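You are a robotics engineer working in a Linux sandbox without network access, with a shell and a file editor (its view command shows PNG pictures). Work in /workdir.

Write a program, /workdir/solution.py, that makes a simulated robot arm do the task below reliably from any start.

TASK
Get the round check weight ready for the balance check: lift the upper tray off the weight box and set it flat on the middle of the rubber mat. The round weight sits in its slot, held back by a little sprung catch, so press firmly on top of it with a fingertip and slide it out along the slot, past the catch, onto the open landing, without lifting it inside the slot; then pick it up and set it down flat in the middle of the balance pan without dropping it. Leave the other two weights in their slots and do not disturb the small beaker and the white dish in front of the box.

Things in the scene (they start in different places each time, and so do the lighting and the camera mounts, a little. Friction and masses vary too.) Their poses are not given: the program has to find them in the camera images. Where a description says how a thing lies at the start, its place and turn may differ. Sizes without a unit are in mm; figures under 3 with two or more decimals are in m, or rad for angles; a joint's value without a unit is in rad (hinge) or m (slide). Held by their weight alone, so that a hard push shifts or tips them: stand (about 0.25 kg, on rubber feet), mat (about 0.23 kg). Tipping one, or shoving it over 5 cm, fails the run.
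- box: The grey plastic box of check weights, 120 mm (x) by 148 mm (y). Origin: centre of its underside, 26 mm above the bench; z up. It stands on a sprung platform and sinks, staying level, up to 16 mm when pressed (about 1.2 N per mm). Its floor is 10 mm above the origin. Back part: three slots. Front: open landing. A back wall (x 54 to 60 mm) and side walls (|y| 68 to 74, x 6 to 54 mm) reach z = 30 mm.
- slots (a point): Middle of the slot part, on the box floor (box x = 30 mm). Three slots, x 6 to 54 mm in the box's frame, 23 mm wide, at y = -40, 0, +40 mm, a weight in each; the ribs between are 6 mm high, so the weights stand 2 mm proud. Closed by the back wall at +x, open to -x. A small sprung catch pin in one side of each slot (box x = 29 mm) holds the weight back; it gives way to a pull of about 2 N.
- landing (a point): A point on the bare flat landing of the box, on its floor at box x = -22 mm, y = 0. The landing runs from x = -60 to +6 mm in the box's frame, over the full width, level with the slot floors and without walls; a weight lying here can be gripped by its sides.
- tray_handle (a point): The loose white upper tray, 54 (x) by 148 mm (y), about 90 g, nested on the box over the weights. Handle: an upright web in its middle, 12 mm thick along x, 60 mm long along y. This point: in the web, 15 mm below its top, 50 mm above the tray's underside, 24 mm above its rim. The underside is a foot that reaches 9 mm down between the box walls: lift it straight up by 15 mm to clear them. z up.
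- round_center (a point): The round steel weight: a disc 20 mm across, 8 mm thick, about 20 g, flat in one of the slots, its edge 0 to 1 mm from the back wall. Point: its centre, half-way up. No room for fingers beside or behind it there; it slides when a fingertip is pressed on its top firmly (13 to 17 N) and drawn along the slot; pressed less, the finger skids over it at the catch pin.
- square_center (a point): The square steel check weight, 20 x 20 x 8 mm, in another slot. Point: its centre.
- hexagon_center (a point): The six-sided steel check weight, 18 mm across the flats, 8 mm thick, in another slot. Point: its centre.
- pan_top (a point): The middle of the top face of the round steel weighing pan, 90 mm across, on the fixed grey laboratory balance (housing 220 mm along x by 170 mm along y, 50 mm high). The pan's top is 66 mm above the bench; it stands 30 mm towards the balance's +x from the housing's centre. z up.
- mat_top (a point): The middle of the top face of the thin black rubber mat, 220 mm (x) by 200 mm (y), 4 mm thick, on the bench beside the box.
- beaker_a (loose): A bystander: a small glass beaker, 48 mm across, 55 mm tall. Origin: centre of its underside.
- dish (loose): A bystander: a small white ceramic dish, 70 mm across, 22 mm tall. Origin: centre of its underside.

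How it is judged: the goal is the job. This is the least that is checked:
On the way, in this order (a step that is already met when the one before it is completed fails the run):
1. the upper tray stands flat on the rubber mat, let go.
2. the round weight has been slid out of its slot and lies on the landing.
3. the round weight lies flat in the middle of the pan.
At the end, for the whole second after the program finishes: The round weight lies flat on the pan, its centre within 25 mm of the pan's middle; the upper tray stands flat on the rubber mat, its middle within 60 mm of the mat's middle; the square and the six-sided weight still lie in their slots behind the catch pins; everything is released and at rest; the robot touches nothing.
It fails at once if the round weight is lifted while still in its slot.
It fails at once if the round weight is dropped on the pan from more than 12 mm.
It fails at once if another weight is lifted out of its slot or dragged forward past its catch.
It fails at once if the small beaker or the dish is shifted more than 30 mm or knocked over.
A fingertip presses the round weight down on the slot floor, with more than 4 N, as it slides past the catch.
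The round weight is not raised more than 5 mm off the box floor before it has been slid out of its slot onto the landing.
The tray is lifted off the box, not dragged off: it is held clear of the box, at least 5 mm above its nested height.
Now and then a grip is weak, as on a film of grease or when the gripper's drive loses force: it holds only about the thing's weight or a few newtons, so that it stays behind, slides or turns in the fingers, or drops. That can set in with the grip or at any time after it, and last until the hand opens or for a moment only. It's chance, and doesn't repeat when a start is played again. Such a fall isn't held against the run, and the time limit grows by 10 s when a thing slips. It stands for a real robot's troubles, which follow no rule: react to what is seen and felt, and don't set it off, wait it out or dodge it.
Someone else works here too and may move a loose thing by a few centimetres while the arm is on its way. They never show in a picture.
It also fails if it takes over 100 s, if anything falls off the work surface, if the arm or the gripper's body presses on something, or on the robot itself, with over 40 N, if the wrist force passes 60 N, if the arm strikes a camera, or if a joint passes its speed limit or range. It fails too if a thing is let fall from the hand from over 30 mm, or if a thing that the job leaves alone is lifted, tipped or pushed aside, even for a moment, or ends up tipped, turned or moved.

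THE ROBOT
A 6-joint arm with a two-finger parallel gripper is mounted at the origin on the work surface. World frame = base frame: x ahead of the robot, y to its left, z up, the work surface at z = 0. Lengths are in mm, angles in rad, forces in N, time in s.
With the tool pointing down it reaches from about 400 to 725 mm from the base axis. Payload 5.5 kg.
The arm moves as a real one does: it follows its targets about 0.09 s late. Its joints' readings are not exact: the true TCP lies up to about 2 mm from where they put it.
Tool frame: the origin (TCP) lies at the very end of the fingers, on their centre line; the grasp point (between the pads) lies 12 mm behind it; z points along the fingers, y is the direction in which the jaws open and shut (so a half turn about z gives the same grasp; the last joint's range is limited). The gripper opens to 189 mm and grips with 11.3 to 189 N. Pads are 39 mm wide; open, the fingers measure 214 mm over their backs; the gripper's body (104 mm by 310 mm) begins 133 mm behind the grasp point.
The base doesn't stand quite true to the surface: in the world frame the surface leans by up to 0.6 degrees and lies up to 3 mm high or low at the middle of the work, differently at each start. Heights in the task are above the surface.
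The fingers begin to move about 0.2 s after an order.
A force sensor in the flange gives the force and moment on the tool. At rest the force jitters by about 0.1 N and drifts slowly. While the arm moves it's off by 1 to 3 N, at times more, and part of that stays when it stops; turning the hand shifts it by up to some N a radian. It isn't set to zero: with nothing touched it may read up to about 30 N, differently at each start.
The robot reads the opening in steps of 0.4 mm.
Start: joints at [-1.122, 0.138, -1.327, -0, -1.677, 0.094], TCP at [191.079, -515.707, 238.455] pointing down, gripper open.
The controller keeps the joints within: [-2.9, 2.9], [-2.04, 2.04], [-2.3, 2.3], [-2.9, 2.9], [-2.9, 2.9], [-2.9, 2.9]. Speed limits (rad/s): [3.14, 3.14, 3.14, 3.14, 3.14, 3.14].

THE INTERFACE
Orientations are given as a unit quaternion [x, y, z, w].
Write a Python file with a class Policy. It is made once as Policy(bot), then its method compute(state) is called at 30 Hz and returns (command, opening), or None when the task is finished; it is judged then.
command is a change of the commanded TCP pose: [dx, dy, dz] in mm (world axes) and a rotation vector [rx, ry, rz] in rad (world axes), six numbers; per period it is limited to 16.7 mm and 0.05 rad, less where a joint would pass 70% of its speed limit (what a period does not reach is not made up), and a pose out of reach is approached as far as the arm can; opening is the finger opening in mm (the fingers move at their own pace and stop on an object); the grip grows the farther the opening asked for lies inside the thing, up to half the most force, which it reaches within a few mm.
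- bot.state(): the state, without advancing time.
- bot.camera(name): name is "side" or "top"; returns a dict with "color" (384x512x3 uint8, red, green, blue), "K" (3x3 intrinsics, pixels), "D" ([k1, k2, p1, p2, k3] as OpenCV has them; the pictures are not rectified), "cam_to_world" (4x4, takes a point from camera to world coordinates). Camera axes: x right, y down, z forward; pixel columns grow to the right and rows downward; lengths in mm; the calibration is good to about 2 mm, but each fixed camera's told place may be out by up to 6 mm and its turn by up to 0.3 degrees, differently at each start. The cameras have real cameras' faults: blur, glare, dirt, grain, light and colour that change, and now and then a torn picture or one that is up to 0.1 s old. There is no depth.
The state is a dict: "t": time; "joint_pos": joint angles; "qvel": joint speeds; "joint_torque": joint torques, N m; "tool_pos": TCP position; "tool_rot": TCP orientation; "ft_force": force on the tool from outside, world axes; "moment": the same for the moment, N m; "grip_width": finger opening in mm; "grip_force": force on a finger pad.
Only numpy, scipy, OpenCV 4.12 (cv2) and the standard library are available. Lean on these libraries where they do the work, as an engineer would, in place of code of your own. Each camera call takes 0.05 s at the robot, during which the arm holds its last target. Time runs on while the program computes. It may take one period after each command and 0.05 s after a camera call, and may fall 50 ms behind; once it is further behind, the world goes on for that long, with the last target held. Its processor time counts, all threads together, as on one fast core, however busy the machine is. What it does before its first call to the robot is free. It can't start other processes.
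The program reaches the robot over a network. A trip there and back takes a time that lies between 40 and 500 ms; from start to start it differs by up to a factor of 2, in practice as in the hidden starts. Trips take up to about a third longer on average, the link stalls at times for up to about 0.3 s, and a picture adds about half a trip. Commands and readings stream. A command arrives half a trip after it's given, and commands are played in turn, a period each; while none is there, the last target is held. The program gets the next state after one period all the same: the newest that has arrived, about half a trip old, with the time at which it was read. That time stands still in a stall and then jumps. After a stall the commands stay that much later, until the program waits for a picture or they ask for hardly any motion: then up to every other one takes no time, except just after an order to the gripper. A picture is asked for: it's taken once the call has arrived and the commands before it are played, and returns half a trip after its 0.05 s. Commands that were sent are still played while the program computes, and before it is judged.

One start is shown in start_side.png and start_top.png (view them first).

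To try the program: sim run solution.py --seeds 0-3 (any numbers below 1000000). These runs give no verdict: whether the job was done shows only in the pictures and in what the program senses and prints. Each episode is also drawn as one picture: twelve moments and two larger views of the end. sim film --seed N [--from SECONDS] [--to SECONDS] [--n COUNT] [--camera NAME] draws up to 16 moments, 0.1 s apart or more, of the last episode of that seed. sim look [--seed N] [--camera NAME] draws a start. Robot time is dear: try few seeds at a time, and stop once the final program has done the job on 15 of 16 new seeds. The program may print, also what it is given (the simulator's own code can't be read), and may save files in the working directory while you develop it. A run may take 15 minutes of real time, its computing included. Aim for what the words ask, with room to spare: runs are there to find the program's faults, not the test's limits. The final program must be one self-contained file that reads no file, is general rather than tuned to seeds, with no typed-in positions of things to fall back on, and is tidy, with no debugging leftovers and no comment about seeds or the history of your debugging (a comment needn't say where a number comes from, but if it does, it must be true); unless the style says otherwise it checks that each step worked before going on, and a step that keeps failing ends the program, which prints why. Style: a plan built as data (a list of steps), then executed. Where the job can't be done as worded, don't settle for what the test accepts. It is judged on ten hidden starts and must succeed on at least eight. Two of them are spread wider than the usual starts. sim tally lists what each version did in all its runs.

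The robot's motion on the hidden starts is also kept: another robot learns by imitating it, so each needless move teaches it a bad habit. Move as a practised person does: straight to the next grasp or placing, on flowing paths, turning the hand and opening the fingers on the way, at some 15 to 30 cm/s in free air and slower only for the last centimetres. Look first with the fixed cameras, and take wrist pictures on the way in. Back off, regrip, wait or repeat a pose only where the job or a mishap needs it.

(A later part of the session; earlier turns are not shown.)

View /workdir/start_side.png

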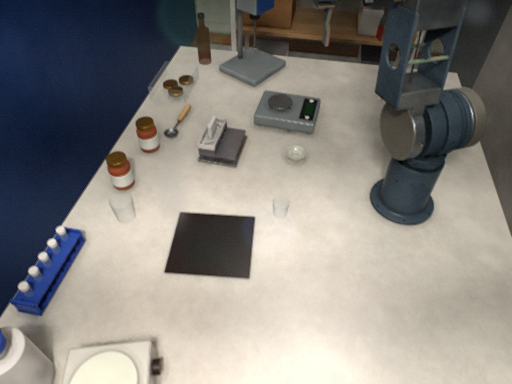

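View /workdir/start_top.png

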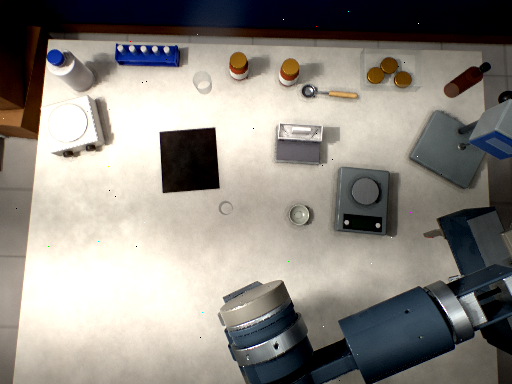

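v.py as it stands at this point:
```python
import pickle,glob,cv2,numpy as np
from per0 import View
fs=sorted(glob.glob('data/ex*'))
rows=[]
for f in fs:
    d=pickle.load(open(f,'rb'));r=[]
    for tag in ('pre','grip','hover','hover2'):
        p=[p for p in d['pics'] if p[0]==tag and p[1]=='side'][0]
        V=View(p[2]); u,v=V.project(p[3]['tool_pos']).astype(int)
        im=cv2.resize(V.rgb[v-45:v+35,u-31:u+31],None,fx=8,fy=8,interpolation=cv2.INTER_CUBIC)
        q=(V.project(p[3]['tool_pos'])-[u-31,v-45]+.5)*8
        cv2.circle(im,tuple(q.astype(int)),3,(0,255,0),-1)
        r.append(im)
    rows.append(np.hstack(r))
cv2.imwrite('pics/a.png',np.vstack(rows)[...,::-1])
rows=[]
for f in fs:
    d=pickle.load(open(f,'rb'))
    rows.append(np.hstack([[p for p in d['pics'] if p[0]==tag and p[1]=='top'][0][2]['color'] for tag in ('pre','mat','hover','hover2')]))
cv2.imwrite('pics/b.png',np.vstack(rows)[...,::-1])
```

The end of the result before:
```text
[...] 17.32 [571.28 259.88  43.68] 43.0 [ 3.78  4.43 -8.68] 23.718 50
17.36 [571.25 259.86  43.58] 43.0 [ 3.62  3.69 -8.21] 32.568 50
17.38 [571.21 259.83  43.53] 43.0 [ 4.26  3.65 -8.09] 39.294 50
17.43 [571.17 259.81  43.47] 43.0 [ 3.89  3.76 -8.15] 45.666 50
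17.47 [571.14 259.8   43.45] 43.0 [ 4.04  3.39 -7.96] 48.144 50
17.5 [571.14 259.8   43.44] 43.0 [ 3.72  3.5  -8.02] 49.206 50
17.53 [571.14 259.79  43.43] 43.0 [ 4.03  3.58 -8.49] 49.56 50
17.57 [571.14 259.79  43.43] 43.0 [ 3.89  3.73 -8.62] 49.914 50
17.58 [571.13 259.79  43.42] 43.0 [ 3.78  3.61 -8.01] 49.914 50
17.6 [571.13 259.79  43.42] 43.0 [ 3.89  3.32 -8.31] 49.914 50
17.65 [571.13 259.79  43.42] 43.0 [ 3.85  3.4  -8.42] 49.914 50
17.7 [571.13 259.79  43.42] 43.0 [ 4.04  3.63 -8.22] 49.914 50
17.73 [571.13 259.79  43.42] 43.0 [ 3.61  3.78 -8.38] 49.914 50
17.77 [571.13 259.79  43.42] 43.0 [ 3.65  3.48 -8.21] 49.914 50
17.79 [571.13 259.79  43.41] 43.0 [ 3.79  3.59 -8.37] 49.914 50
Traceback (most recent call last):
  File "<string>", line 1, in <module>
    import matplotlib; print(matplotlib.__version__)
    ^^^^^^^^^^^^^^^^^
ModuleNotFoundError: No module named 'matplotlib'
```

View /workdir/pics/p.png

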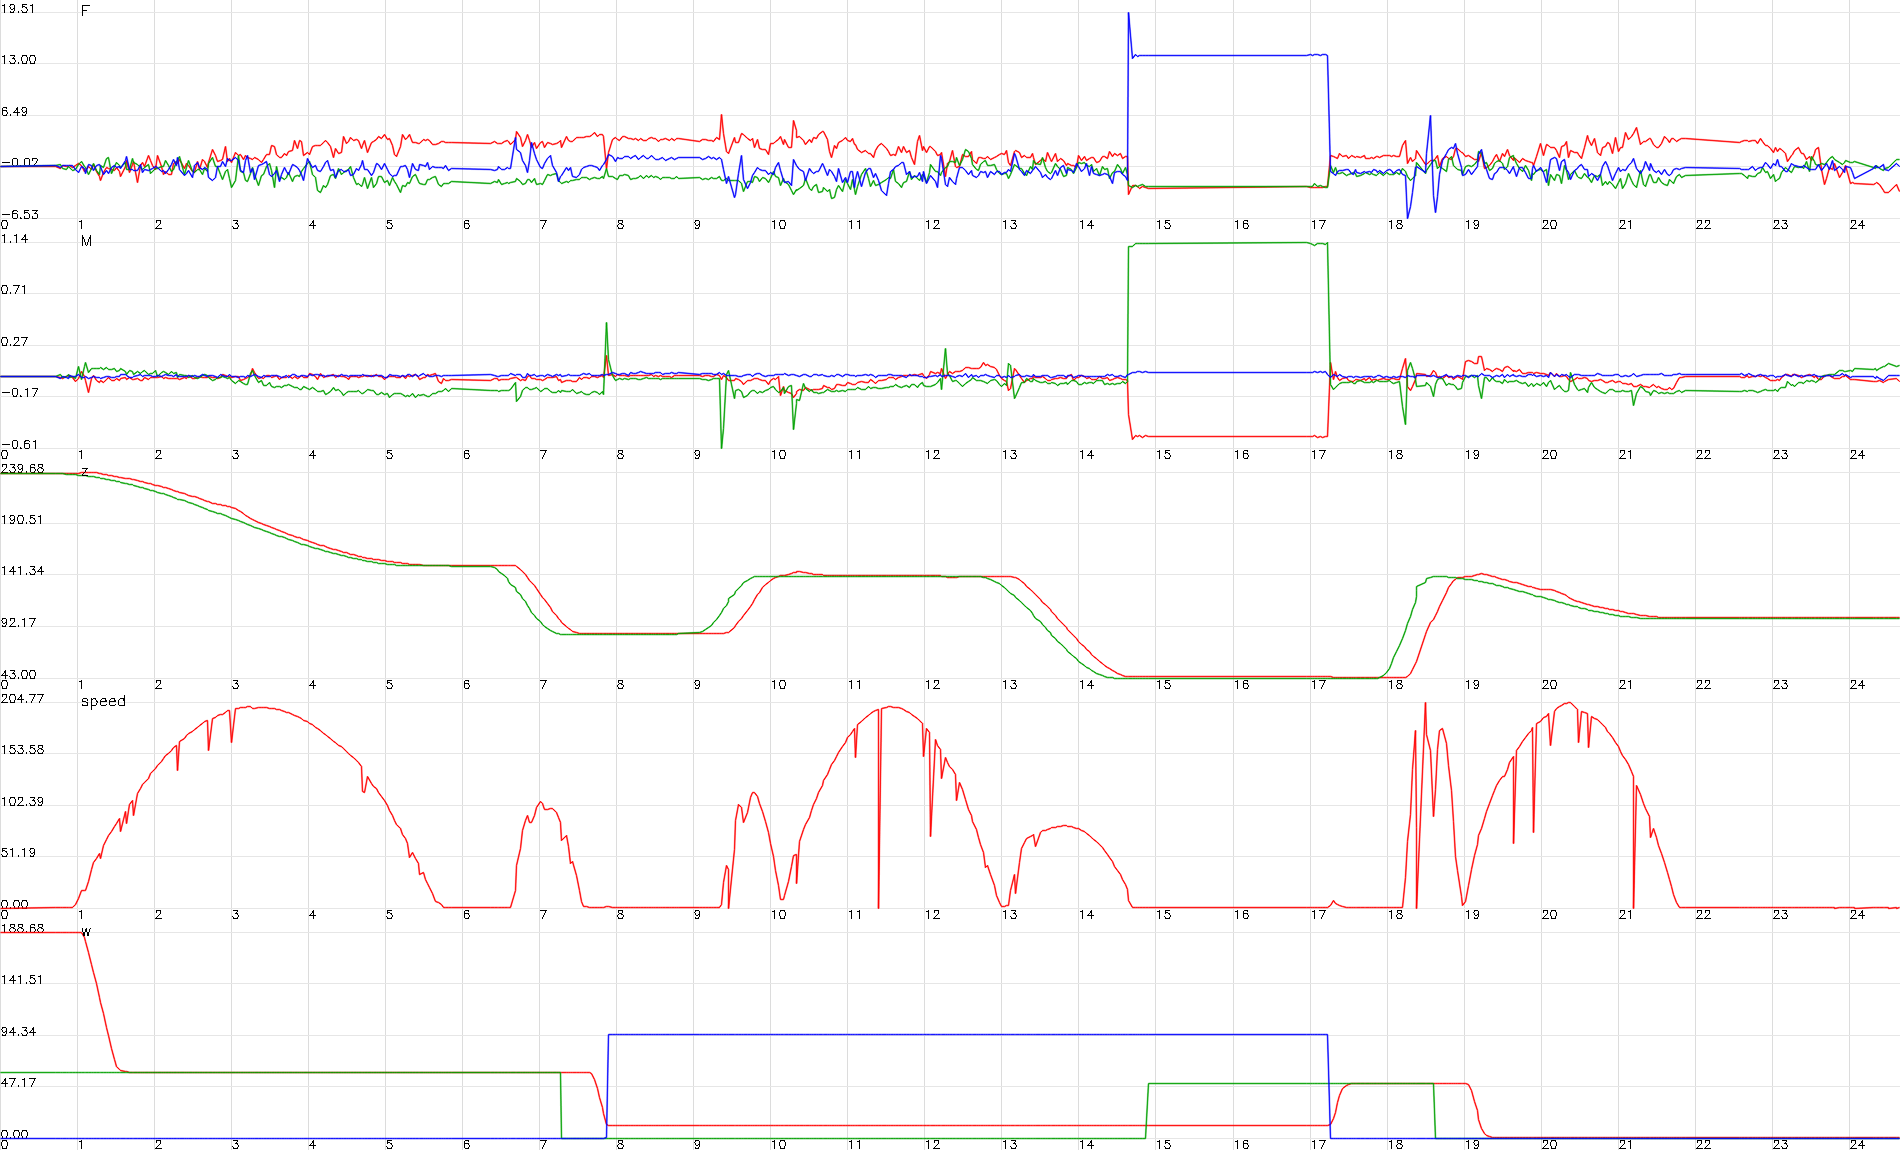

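```bash
cd /workdir; cat > vis.py <<'E'
import cv2
import numpy as np

# ---------------------------------------------------------------- shapes


def rectangle(x0, x1, y0, y1):
    return np.array([[x0, y0], [x1, y0], [x1, y1], [x0, y1]], float)


def polygon(radius, corners=20, x=0.0, y=0.0, turn=0.0):
    angles = turn + np.arange(corners) * 2 * np.pi / corners
    return np.c_[x + radius * np.cos(angles), y + radius * np.sin(angles)]


class Model:
    """Upright prisms (outline, bottom, top, rough grey level), listed from the hindmost to the foremost."""

    def __init__(self, prisms, background=1.0):
        self.faces, self.shades, points = [], [background], []
        for outline, bottom, top, shade in prisms:
            n, first = len(outline), len(points)
            points += [(x, y, z) for z in (bottom, top) for x, y in outline]
            for i in range(n if top > bottom else 0):
                if n == 4 or i == 0:
                    self.shades.append(0.8 * shade)
                j = (i + 1) % n
                self.faces.append((first + np.array([i, j, j + n, i + n]), len(self.shades) - 1))
            self.shades.append(shade)
            self.faces.append((first + n + np.arange(n), len(self.shades) - 1))
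        self.points = np.array(points)
        self.shades = np.array(self.shades, np.float32)
        self.corners = np.array([face[:3] for face, _ in self.faces])


def place(pose, points):
    """Points of a thing's own frame in the world; a pose is (x, y, z, yaw)."""
    c, s = np.cos(pose[3]), np.sin(pose[3])
    return np.asarray(points, float) @ np.array([[c, s, 0], [-s, c, 0], [0, 0, 1]]) + pose[:3]


def tray_prisms(x, z):
    return [(rectangle(x - 27, x + 27, -74, 74), z + 9, z + 26, 1.1),
            (rectangle(x - 23, x + 23, -70, 70), z + 26, z + 26, 0.8),
            (rectangle(x - 6, x + 6, -30, 30), z + 20, z + 65, 1.15)]


BOX_PRISMS = [(rectangle(-66, 66, -80, 80), 2, 8, 0.3),
              (rectangle(-60, 60, -74, 74), 26, 36, 0.4)]
RIBS = [(rectangle(6, 54, a, b), 36, 42, 0.42) for a, b in ((-68, -51.5), (-28.5, -11.5), (11.5, 28.5), (51.5, 68))]
WALLS = [(rectangle(6, 54, -74, -68), 36, 56, 0.38), (rectangle(54, 60, -74, 74), 36, 56, 0.38), (rectangle(6, 54, 68, 74), 36, 56, 0.38)]
WEIGHTS = [(polygon(10, 12, 43.5, y), 44, 44, 0.5) for y in (-40, 0, 40)]
FULL_BOX = Model(BOX_PRISMS + WALLS + tray_prisms(33, 47))
OPEN_BOX = Model(BOX_PRISMS + [(rectangle(6,54,-68,68),36,36,0.28)]+WALLS[:2] + RIBS + WEIGHTS + WALLS[2:])
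TRAY = Model(tray_prisms(0, 0), 0.5)
MAT = Model([(rectangle(-110, 110, -100, 100), 4, 4, 0.05)])
BALANCE = Model([(rectangle(-110, 110, -85, 85), 4, 50, 0.45),
                 (rectangle(-99, -49, -62, 62), 51, 51, 0.08),
                 (polygon(45, 20, 30), 60, 66, 0.6)])


def pads(width, t=2.5, L=38):
    g = width / 2
    return [[(rectangle(g + t, g + 12.5, -19.5, 19.5), 0, L, 0.0), (rectangle(g, g + t, -19.5, 19.5), 0, L, 1.0)],
            [(rectangle(-g - t, -g, -19.5, 19.5), 0, L, 1.0), (rectangle(-g - 12.5, -g - t, -19.5, 19.5), 0, L, 0.0)]]


class View:
    """One picture with its calibration."""

    FINE = 4

    def __init__(self, shot, shift=(0.0, 0.0)):
        self.color = shot["color"].astype(np.float32)
        self.grey = self.color.mean(axis=2)
        self.K = np.array(shot["K"], float)
        self.K[:2, 2] += shift
        self.D = np.asarray(shot["D"], float)
        to_world = np.asarray(shot["cam_to_world"], float)
        self.rotation, self.eye = to_world[:3, :3], to_world[:3, 3]

    def project(self, points):
        local = (np.reshape(points, (-1, 3)) - self.eye) @ self.rotation
        return cv2.projectPoints(local, np.zeros(3), np.zeros(3), self.K, self.D)[0][:, 0]

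    def on_plane(self, pixel, z):
        flat = cv2.undistortPoints(np.reshape(pixel, (1, 1, 2)).astype(float), self.K, self.D)[0, 0]
        ray = self.rotation @ np.r_[flat, 1.0]
        return self.eye + ray * (z - self.eye[2]) / ray[2]

    def window(self, model, pose, margin):
        pixels = self.project(place(pose, model.points))
        corner = np.floor(pixels.min(axis=0)).astype(int) - margin
        return corner, np.ceil(pixels.max(axis=0)).astype(int) + margin + 1 - corner

    def labels(self, model, pose, corner, size, fine=FINE):
        pixels = (self.project(place(pose, model.points)) - corner + 0.5) * fine - 0.5
        a, b, c = pixels[model.corners].transpose(1, 0, 2)
        facing = (b - a)[:, 0] * (c - b)[:, 1] < (b - a)[:, 1] * (c - b)[:, 0]
        fixed = np.round(pixels * 16).astype(np.int32)
        image = np.zeros((size[1] * fine, size[0] * fine), np.uint8)
        for (face, label), seen in zip(model.faces, facing):
            if seen:
                cv2.fillConvexPoly(image, fixed[face], label, shift=4)
        return image

    def draw(self, model, pose, corner, size, shades, fine=FINE):
        table = np.zeros(256, np.float32)
        table[:len(shades)] = shades
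        return cv2.resize(cv2.LUT(self.labels(model, pose, corner, size, fine), table), tuple(size), interpolation=cv2.INTER_AREA)

    def coverage(self, model, pose, corner, size):
        labels, n = self.labels(model, pose, corner, size), len(model.shades)
        pixel = (np.arange(labels.shape[0]) // self.FINE * size[0])[:, None] + np.arange(labels.shape[1]) // self.FINE
        counts = np.bincount((pixel * n + labels).ravel(), minlength=size[0] * size[1] * n)
        return counts.reshape(size[1], size[0], n).astype(np.float32) / self.FINE ** 2


def crop(image, corner, size):
    return cv2.getRectSubPix(image, (int(size[0]), int(size[1])), tuple(corner + (size - 1) / 2))


def slopes(image, blur):
    smooth = cv2.GaussianBlur(image, (0, 0), blur)
    return np.dstack([cv2.Sobel(smooth, cv2.CV_32F, 1, 0), cv2.Sobel(smooth, cv2.CV_32F, 0, 1)]) / 8


def band_pass(image):
    smooth = cv2.GaussianBlur(image, (0, 0), 0.7)
    return smooth - cv2.GaussianBlur(smooth, (0, 0), 2.0)


def search(view, model, pose, reach, turns, blur=1.0, allowed=None):
    """The pose within `reach` pixels and the given turns whose edges match the picture best, and its score (0 to 1)."""
    corner, size = view.window(model, pose, 4 + int(30 * np.abs(turns).max()))
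    reach = np.broadcast_to(reach, 2)
    field = slopes(np.log(crop(view.grey, corner - reach, size + 2 * reach) + 15), blur)
    field /= np.linalg.norm(field, axis=2, keepdims=True) + 0.02
    if allowed is not None:
        field *= crop(allowed, corner - reach, size + 2 * reach)[..., None]
    found = []
    for turn in turns:
        template = slopes(view.draw(model, pose + [0, 0, 0, turn], corner, size, model.shades, 2), blur)
        scores = cv2.matchTemplate(field, template / np.linalg.norm(template, axis=2).sum(), cv2.TM_CCORR)
        _, score, _, at = cv2.minMaxLoc(scores)
        found.append((score, turn, at))
    score, turn, at = max(found)
    middle = place(pose, model.points).mean(axis=0)
    moved = view.on_plane(view.project(middle)[0] + at - reach, middle[2]) - middle
    return pose + np.r_[moved, turn], score


def refine(view, model, pose, image=None, free=(0, 1, 3), rounds=5):
    """Robust Gauss-Newton fit of the pose, each face taking the grey level that suits it best."""
    corner, size = view.window(model, pose, 5)
    seen = band_pass(crop(view.grey if image is None else image, corner, size)).ravel()
    steps = np.diag([1.0, 1.0, 1.0, 0.015])[list(free)]
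    weights = np.ones_like(seen)
    for _ in range(rounds):
        faces = band_pass(cv2.GaussianBlur(view.coverage(model, pose, corner, size), (0, 0), 0.6)).reshape(len(seen), -1)
        near = np.abs(faces).sum(axis=1) > 0.02
        shades = solve(faces[near], seen[near], weights[near])
        change = [view.draw(model, pose + step, corner, size, shades) - view.draw(model, pose - step, corner, size, shades) for step in steps]
        columns = np.c_[faces, band_pass(cv2.GaussianBlur(np.dstack(change) / 2, (0, 0), 0.6)).reshape(len(seen), -1)]
        fit = solve(columns[near], seen[near], weights[near])
        misfit = seen - columns @ fit
        weights = 1 / (1 + (misfit / (3 * np.median(np.abs(misfit[near])) + 0.1)) ** 2)
        pose = pose + np.clip(1.3*fit[-len(steps):], -3, 3) @ steps
    refine.last=(corner,size,shades)
    return pose, 1 - np.sum(weights[near]*misfit[near] ** 2) / np.sum(weights[near]*seen[near] ** 2)


def solve(columns, values, weights):
    weighted = columns.T * weights
    return np.linalg.solve(weighted @ columns + 0.02 * np.eye(columns.shape[1]), weighted @ values)


def survey(view):
    allowed = np.ones_like(view.grey)
    poses = {}
    for name, model in (("mat", MAT), ("balance", BALANCE), ("box", FULL_BOX)):
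        turns = np.radians(np.arange(-42, 43, 7))
        pose, _ = search(view, model, np.array([550.0, 0, 0, 0]), (165, 65), turns, 1.5, allowed)
        pose, score = search(view, model, pose, 6, np.radians([-5, -2.5, 0, 2.5, 5]))
        poses[name] = refine(view, model, pose)[0], score
        outline = cv2.convexHull(view.project(place(pose, model.points)).astype(np.int32))
        cv2.fillConvexPoly(allowed, outline, 0.0)
    return poses
E
cat > dbg.py <<'E'
from vis import *
def overlay(v,model,pose,z=7,half=42):
    c=v.project(place(pose,model.points).mean(0))[0].astype(int)-half; size=np.array([2*half]*2)
    im=np.dstack([crop(np.ascontiguousarray(v.color[...,k]),c,size) for k in (2,1,0)])
    im=cv2.resize(np.clip(im*min(3,230/np.percentile(im,98)),0,255).astype(np.uint8),None,fx=z,fy=z,interpolation=cv2.INTER_CUBIC)
    L=v.labels(model,pose,c,size,z)
    e=(L!=np.roll(L,1,0))|(L!=np.roll(L,1,1)); im[e]=(im[e]*.4+np.array([0,255,255])*.6).astype(np.uint8)
    return im
E
cat > v.py <<'E'
import pickle,glob,time
from dbg import *
np.set_printoptions(precision=3,suppress=True)
rows=[]
for f in sorted(glob.glob('data/ex*')):
    d=pickle.load(open(f,'rb')); g=lambda t,c:View([p for p in d['pics'] if p[0]==t and p[1]==c][0][2])
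    v=g('start','top');s=g('start','side'); t=time.time(); P=survey(v); print(P,time.time()-t)
    r=[overlay(v,FULL_BOX,P['box'][0],8,32),overlay(v,BALANCE,P['balance'][0],8,32)]
    t=time.time();p,sc=search(s,FULL_BOX,P['box'][0],15,np.radians([-4,0,4])); p2,q=refine(s,FULL_BOX,p); print(p,sc,p2,q,time.time()-t)
    r.append(overlay(s,FULL_BOX,p2,8,32))
    s=g('hover','side');p,sc=search(s,OPEN_BOX,P['box'][0],15,np.radians([-4,0,4])); p2,q=refine(s,OPEN_BOX,p); print(p,sc,p2,q)
    r.append(overlay(s,OPEN_BOX,p2,8,32))
    rows.append(np.hstack(r))
cv2.imwrite('pics/a.png',np.vstack(rows))
E
OMP_NUM_THREADS=1 python3 v.py
```

View /workdir/pics/a.png

```text
{'mat': (array([571.163, 258.846,   0.   ,   0.04 ]), 0.9124493598937988), 'balance': (array([ 492.079, -363.724,   -0.   ,    0.036]), 0.6457235813140869), 'box': (array([640.022, -90.005,   0.   ,  -0.36 ]), 0.6294721364974976)} 0.39741086959838867
[633.883 -81.047   0.     -0.36 ] 0.7519168257713318 [636.028 -81.376   0.     -0.346] 0.853951539139713 0.04175829887390137
[633.82  -81.023  -0.     -0.36 ] 0.7214643955230713 [635.677 -80.193  -0.     -0.336] 0.882798071148988
{'mat': (array([ 609.062, -226.729,    0.   ,    0.115]), 0.9288184642791748), 'balance': (array([452.161, 375.634,  -0.   ,   0.057]), 0.7004740238189697), 'box': (array([639.353, 141.284,   0.   ,   0.305]), 0.6609189510345459)} 0.4233877658843994
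[640.511 137.702   0.      0.305] 0.7110038995742798 [640.181 137.878   0.      0.311] 0.8092475579102375 0.04430890083312988
[640.525 137.707   0.      0.305] 0.6516073346138 [641.157 138.192   0.      0.311] 0.8166284533884376
{'mat': (array([ 619.715, -337.328,    0.   ,   -0.097]), 0.9310254454612732), 'balance': (array([449.205, 257.553,  -0.   ,  -0.041]), 0.6693587303161621), 'box': (array([600.171, -43.129,   0.   ,  -0.287]), 0.7349841594696045)} 0.3846445083618164
[605.07  -37.149   0.     -0.287] 0.7601171135902405 [602.318 -38.501   0.     -0.311] 0.7798909345280765 0.031036853790283203
[549.579  16.218   0.     -0.357] 0.29359129071235657 [549.012  15.255   0.     -0.34 ] 0.26557726124987524
```

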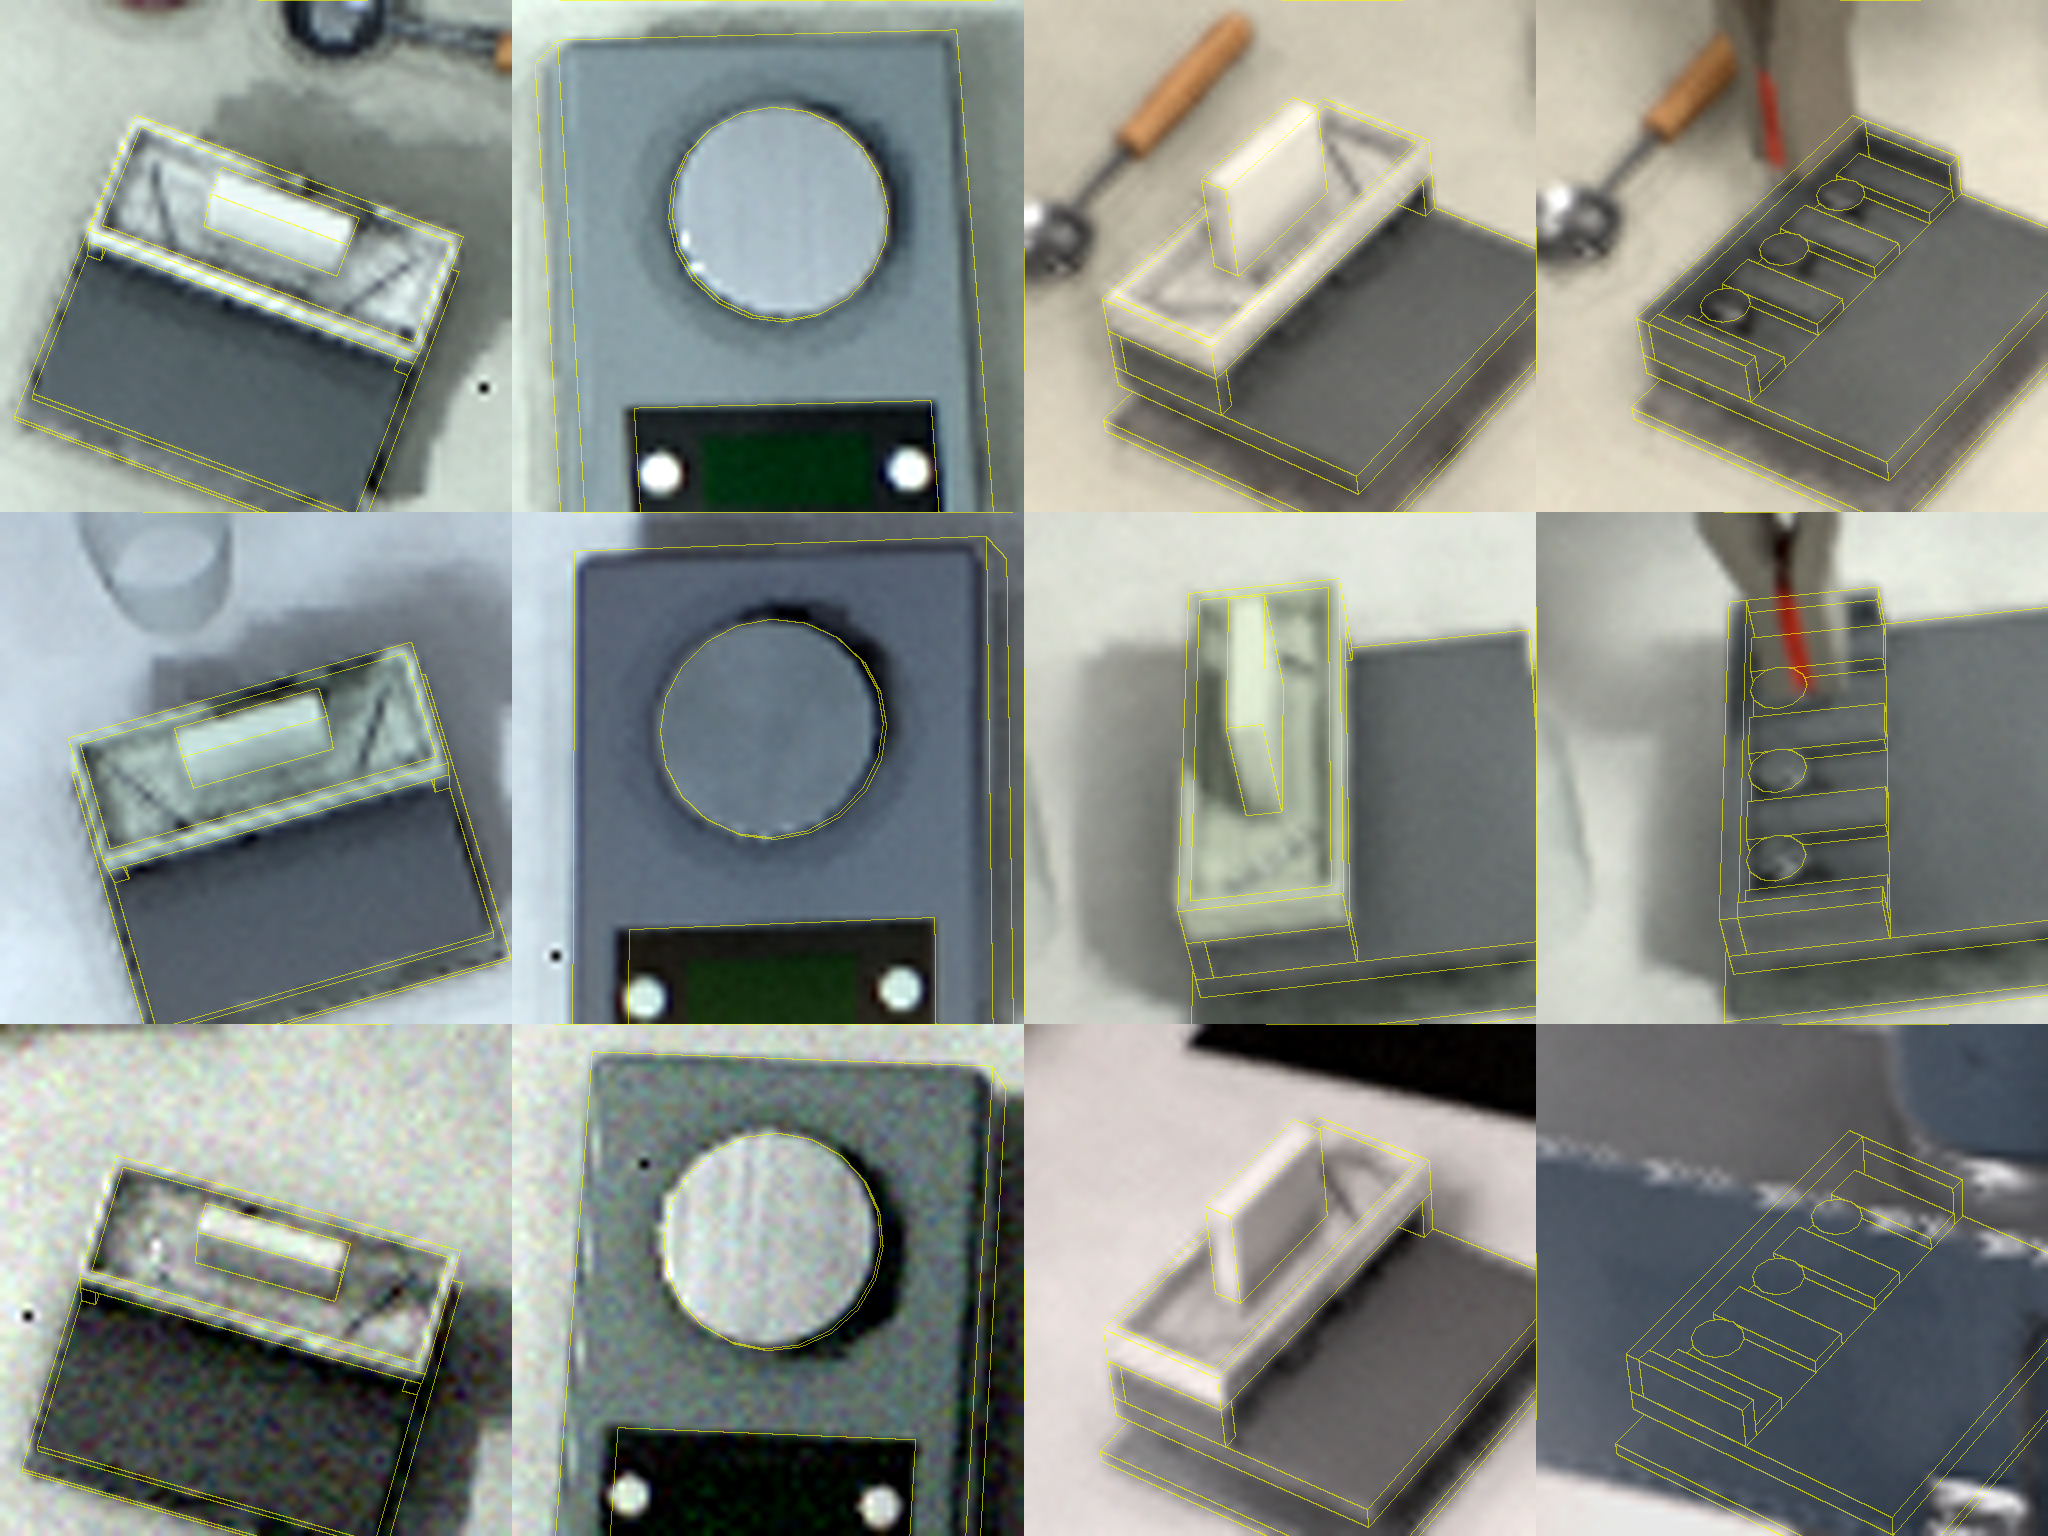

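```bash
cd /workdir; cat >> vis.py <<'E'


def finger_model(width, towards, t=2.5, L=38):
    """The fingertips with their red pads, jaws along x; `towards` is positive when seen from +x."""
    g = width / 2
    spans = [(-g - 12.5, -g - t, 0.0), (-g - t, -g, 1.0), (g, g + t, 1.0), (g + t, g + 12.5, 0.0)]
    spans = spans if towards > 0 else spans[::-1]
    return Model([(rectangle(a, b, -19.5, 19.5), 0, L, red) for a, b, red in spans], 0.0)


def pad_shift(view, pose, width, **k):
    """By how many pixels the red pads appear off the place where the arm puts them, and how well they match."""
    towards = (view.eye - pose[:3])[:2] @ [np.cos(pose[3]), np.sin(pose[3])]
    model = finger_model(width, towards, **k)
    corner, size = view.window(model, pose, 3)
    reach = 8
    red = view.color[..., 0] - np.maximum(view.color[..., 1], view.color[..., 2]) - np.abs(view.color[..., 1] - view.color[..., 2])
    seen = cv2.GaussianBlur(crop(np.maximum(red, 0), corner - reach, size + 2 * reach), (0, 0), 0.7)
    template = cv2.GaussianBlur(view.draw(model, pose, corner, size, model.shades), (0, 0), 1.1)
    scores = cv2.matchTemplate(seen, template, cv2.TM_CCOEFF_NORMED)
    _, score, _, at = cv2.minMaxLoc(cv2.resize(scores, None, fx=8, fy=8, interpolation=cv2.INTER_LANCZOS4))
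    return (np.array(at) + 0.5) / 8 - 0.5 - reach, score, model
E
cat > v.py <<'E'
import pickle,glob,time
from dbg import *
from scipy.spatial.transform import Rotation as Rot
np.set_printoptions(precision=2,suppress=True)
rows=[]
def hp(st):
    y=Rot.from_quat(st['tool_rot']).as_matrix()[:,1]; return np.r_[st['tool_pos'],np.arctan2(y[1],y[0])]
for f in sorted(glob.glob('data/ex*')):
    d=pickle.load(open(f,'rb')); r=[]
    for tag in ('pre','mat','hover','hover2'):
        p=[p for p in d['pics'] if p[0]==tag and p[1]=='side'][0]
        sh,sc,m=pad_shift(View(p[2]),hp(p[3]),p[3]['grip_width']); print(tag,sh,sc,[ (L,t,round(pad_shift(View(p[2]),hp(p[3]),p[3]['grip_width'],L=L,t=t)[1],3)) for L in (34,38,42,46) for t in (2,3)])
        r.append(overlay(View(p[2],sh),m,hp(p[3]),10,24))
    rows.append(np.hstack(r))
cv2.imwrite('pics/a.png',np.vstack(rows))
E
OMP_NUM_THREADS=1 python3 v.py
```

View /workdir/pics/a.png

```text
pre [-0.06  0.94] 0.9626082181930542 [(34, 2, 0.944), (34, 3, 0.937), (38, 2, 0.967), (38, 3, 0.961), (42, 2, 0.975), (42, 3, 0.965), (46, 2, 0.977), (46, 3, 0.965)]
mat [-0.69 -1.94] 0.8379277586936951 [(34, 2, 0.872), (34, 3, 0.846), (38, 2, 0.852), (38, 3, 0.827), (42, 2, 0.835), (42, 3, 0.814), (46, 2, 0.825), (46, 3, 0.802)]
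hover [0.31 1.31] 0.6629929542541504 [(34, 2, 0.635), (34, 3, 0.643), (38, 2, 0.646), (38, 3, 0.648), (42, 2, 0.65), (42, 3, 0.68), (46, 2, 0.677), (46, 3, 0.669)]
hover2 [0.19 1.31] 0.7560831308364868 [(34, 2, 0.732), (34, 3, 0.726), (38, 2, 0.736), (38, 3, 0.735), (42, 2, 0.75), (42, 3, 0.736), (46, 2, 0.727), (46, 3, 0.725)]
pre [-0.06 -0.69] 0.9479992985725403 [(34, 2, 0.951), (34, 3, 0.942), (38, 2, 0.954), (38, 3, 0.941), (42, 2, 0.951), (42, 3, 0.935), (46, 2, 0.943), (46, 3, 0.923)]
mat [ 0.19 -1.81] 0.8213366270065308 [(34, 2, 0.846), (34, 3, 0.837), (38, 2, 0.823), (38, 3, 0.816), (42, 2, 0.806), (42, 3, 0.8), (46, 2, 0.788), (46, 3, 0.782)]
hover [0.56 1.81] 0.7855818867683411 [(34, 2, 0.785), (34, 3, 0.795), (38, 2, 0.786), (38, 3, 0.782), (42, 2, 0.774), (42, 3, 0.764), (46, 2, 0.749), (46, 3, 0.75)]
hover2 [ 0.19 -0.56] 0.472811758518219 [(34, 2, 0.429), (34, 3, 0.444), (38, 2, 0.461), (38, 3, 0.467), (42, 2, 0.476), (42, 3, 0.483), (46, 2, 0.499), (46, 3, 0.501)]
pre [-3.31  0.31] 0.9308944344520569 [(34, 2, 0.914), (34, 3, 0.924), (38, 2, 0.924), (38, 3, 0.934), (42, 2, 0.928), (42, 3, 0.936), (46, 2, 0.927), (46, 3, 0.93)]
mat [-1.44  1.06] 0.8085067868232727 [(34, 2, 0.814), (34, 3, 0.824), (38, 2, 0.801), (38, 3, 0.819), (42, 2, 0.8), (42, 3, 0.815), (46, 2, 0.812), (46, 3, 0.808)]
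hover [-3.06  1.19] 0.7203727960586548 [(34, 2, 0.74), (34, 3, 0.73), (38, 2, 0.742), (38, 3, 0.731), (42, 2, 0.717), (42, 3, 0.731), (46, 2, 0.712), (46, 3, 0.727)]
hover2 [-2.81  0.44] 0.47144901752471924 [(34, 2, 0.451), (34, 3, 0.445), (38, 2, 0.459), (38, 3, 0.456), (42, 2, 0.468), (42, 3, 0.461), (46, 2, 0.471), (46, 3, 0.466)]
```

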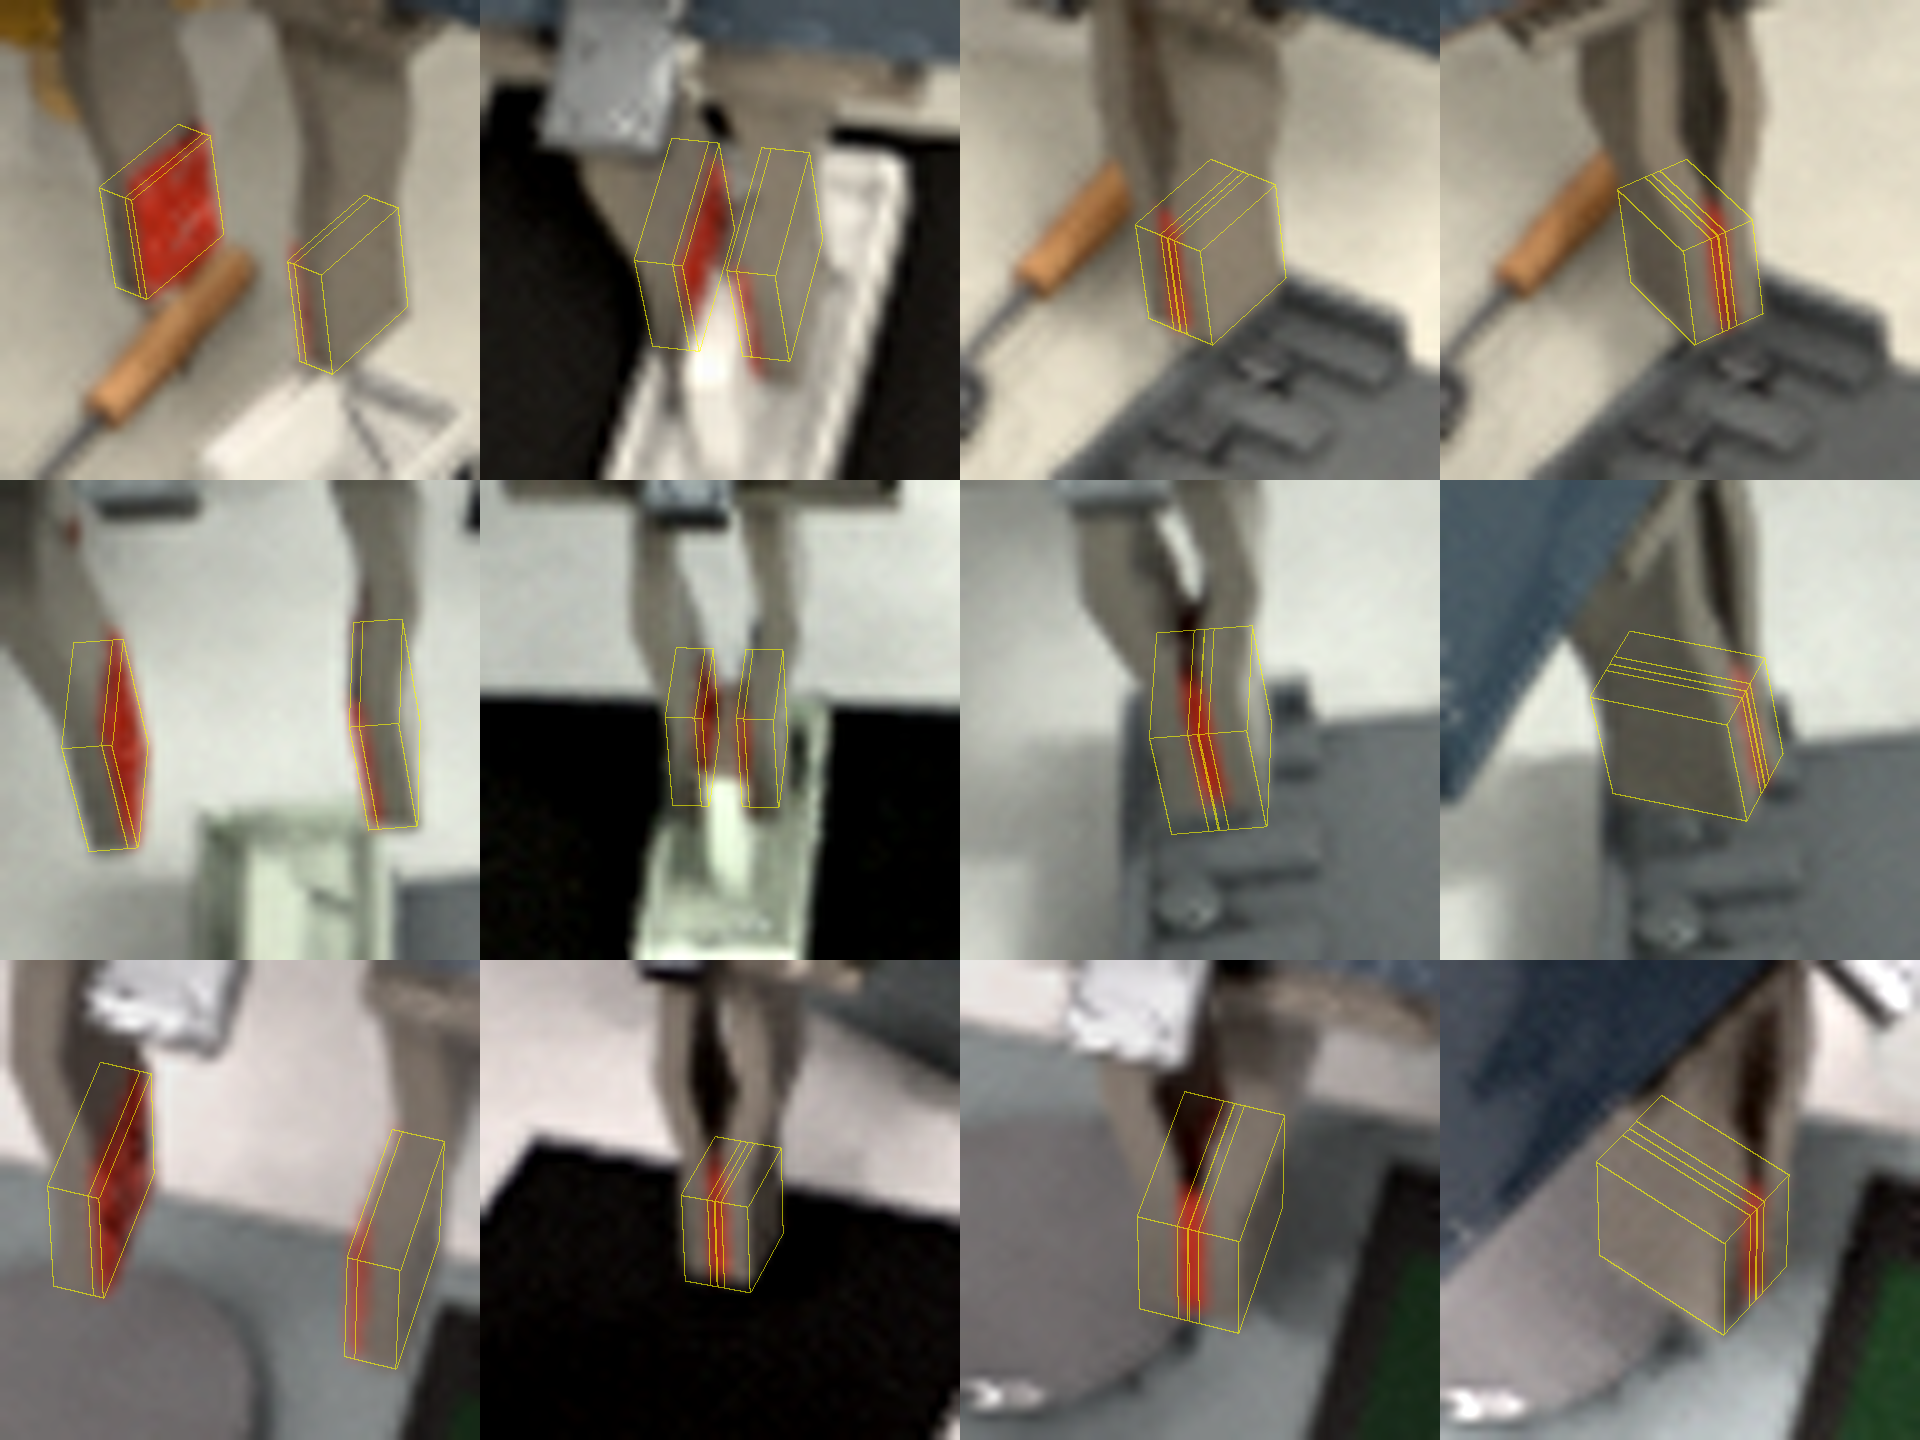

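```bash
cd /workdir; python3 - <<'E'
s=open('vis.py').read()
s=s.replace("""    return Model([(rectangle(a, b, -19.5, 19.5), 0, L, red) for a, b, red in spans], 0.0)""","""    prisms = [(rectangle(a, b, -19.5, 19.5), 0, L, red) for a, b, red in spans]
    return Model([part for outline, _, _, red in prisms for part in ((outline, 0, L, red), (outline, L, L, 0.0))], 0.0)""").replace("towards, t=2.5, L=38","towards, t=2.0, L=46")
open('vis.py','w').write(s)
E
sed -i 's/(34,38,42,46)/(42,46,50,54)/; s/in (2,3)/in (1.5,2.5)/' v.py; OMP_NUM_THREADS=1 python3 v.py
```

View /workdir/pics/a.png

```text
pre [-0.06  1.44] 0.9814627766609192 [(42, 1.5, 0.974), (42, 2.5, 0.971), (46, 1.5, 0.983), (46, 2.5, 0.979), (50, 1.5, 0.98), (50, 2.5, 0.976), (54, 1.5, 0.969), (54, 2.5, 0.966)]
mat [-0.69 -2.44] 0.8951209187507629 [(42, 1.5, 0.907), (42, 2.5, 0.915), (46, 1.5, 0.89), (46, 2.5, 0.898), (50, 1.5, 0.872), (50, 2.5, 0.879), (54, 1.5, 0.853), (54, 2.5, 0.86)]
hover [0.56 0.81] 0.9813889265060425 [(42, 1.5, 0.976), (42, 2.5, 0.972), (46, 1.5, 0.982), (46, 2.5, 0.98), (50, 1.5, 0.975), (50, 2.5, 0.973), (54, 1.5, 0.963), (54, 2.5, 0.961)]
hover2 [-0.19  0.56] 0.9853960275650024 [(42, 1.5, 0.979), (42, 2.5, 0.975), (46, 1.5, 0.986), (46, 2.5, 0.983), (50, 1.5, 0.985), (50, 2.5, 0.981), (54, 1.5, 0.973), (54, 2.5, 0.97)]
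pre [-0.19 -1.19] 0.9663512110710144 [(42, 1.5, 0.958), (42, 2.5, 0.962), (46, 1.5, 0.963), (46, 2.5, 0.969), (50, 1.5, 0.963), (50, 2.5, 0.968), (54, 1.5, 0.957), (54, 2.5, 0.962)]
mat [ 0.06 -3.19] 0.8787607550621033 [(42, 1.5, 0.882), (42, 2.5, 0.906), (46, 1.5, 0.867), (46, 2.5, 0.889), (50, 1.5, 0.849), (50, 2.5, 0.871), (54, 1.5, 0.829), (54, 2.5, 0.849)]
hover [ 0.31 -1.31] 0.9896743297576904 [(42, 1.5, 0.981), (42, 2.5, 0.977), (46, 1.5, 0.991), (46, 2.5, 0.986), (50, 1.5, 0.99), (50, 2.5, 0.986), (54, 1.5, 0.981), (54, 2.5, 0.976)]
hover2 [-0.31 -0.81] 0.9744163155555725 [(42, 1.5, 0.96), (42, 2.5, 0.96), (46, 1.5, 0.973), (46, 2.5, 0.972), (50, 1.5, 0.973), (50, 2.5, 0.971), (54, 1.5, 0.96), (54, 2.5, 0.957)]
pre [-3.44 -0.19] 0.9105250835418701 [(42, 1.5, 0.889), (42, 2.5, 0.907), (46, 1.5, 0.9), (46, 2.5, 0.919), (50, 1.5, 0.909), (50, 2.5, 0.928), (54, 1.5, 0.912), (54, 2.5, 0.931)]
mat [-1.06 -0.06] 0.971945583820343 [(42, 1.5, 0.97), (42, 2.5, 0.967), (46, 1.5, 0.979), (46, 2.5, 0.978), (50, 1.5, 0.978), (50, 2.5, 0.98), (54, 1.5, 0.974), (54, 2.5, 0.976)]
hover [-2.69 -0.44] 0.968538224697113 [(42, 1.5, 0.95), (42, 2.5, 0.953), (46, 1.5, 0.966), (46, 2.5, 0.967), (50, 1.5, 0.972), (50, 2.5, 0.971), (54, 1.5, 0.969), (54, 2.5, 0.965)]
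hover2 [-3.19 -0.19] 0.9734499454498291 [(42, 1.5, 0.964), (42, 2.5, 0.963), (46, 1.5, 0.97), (46, 2.5, 0.968), (50, 1.5, 0.969), (50, 2.5, 0.964), (54, 1.5, 0.959), (54, 2.5, 0.952)]
```

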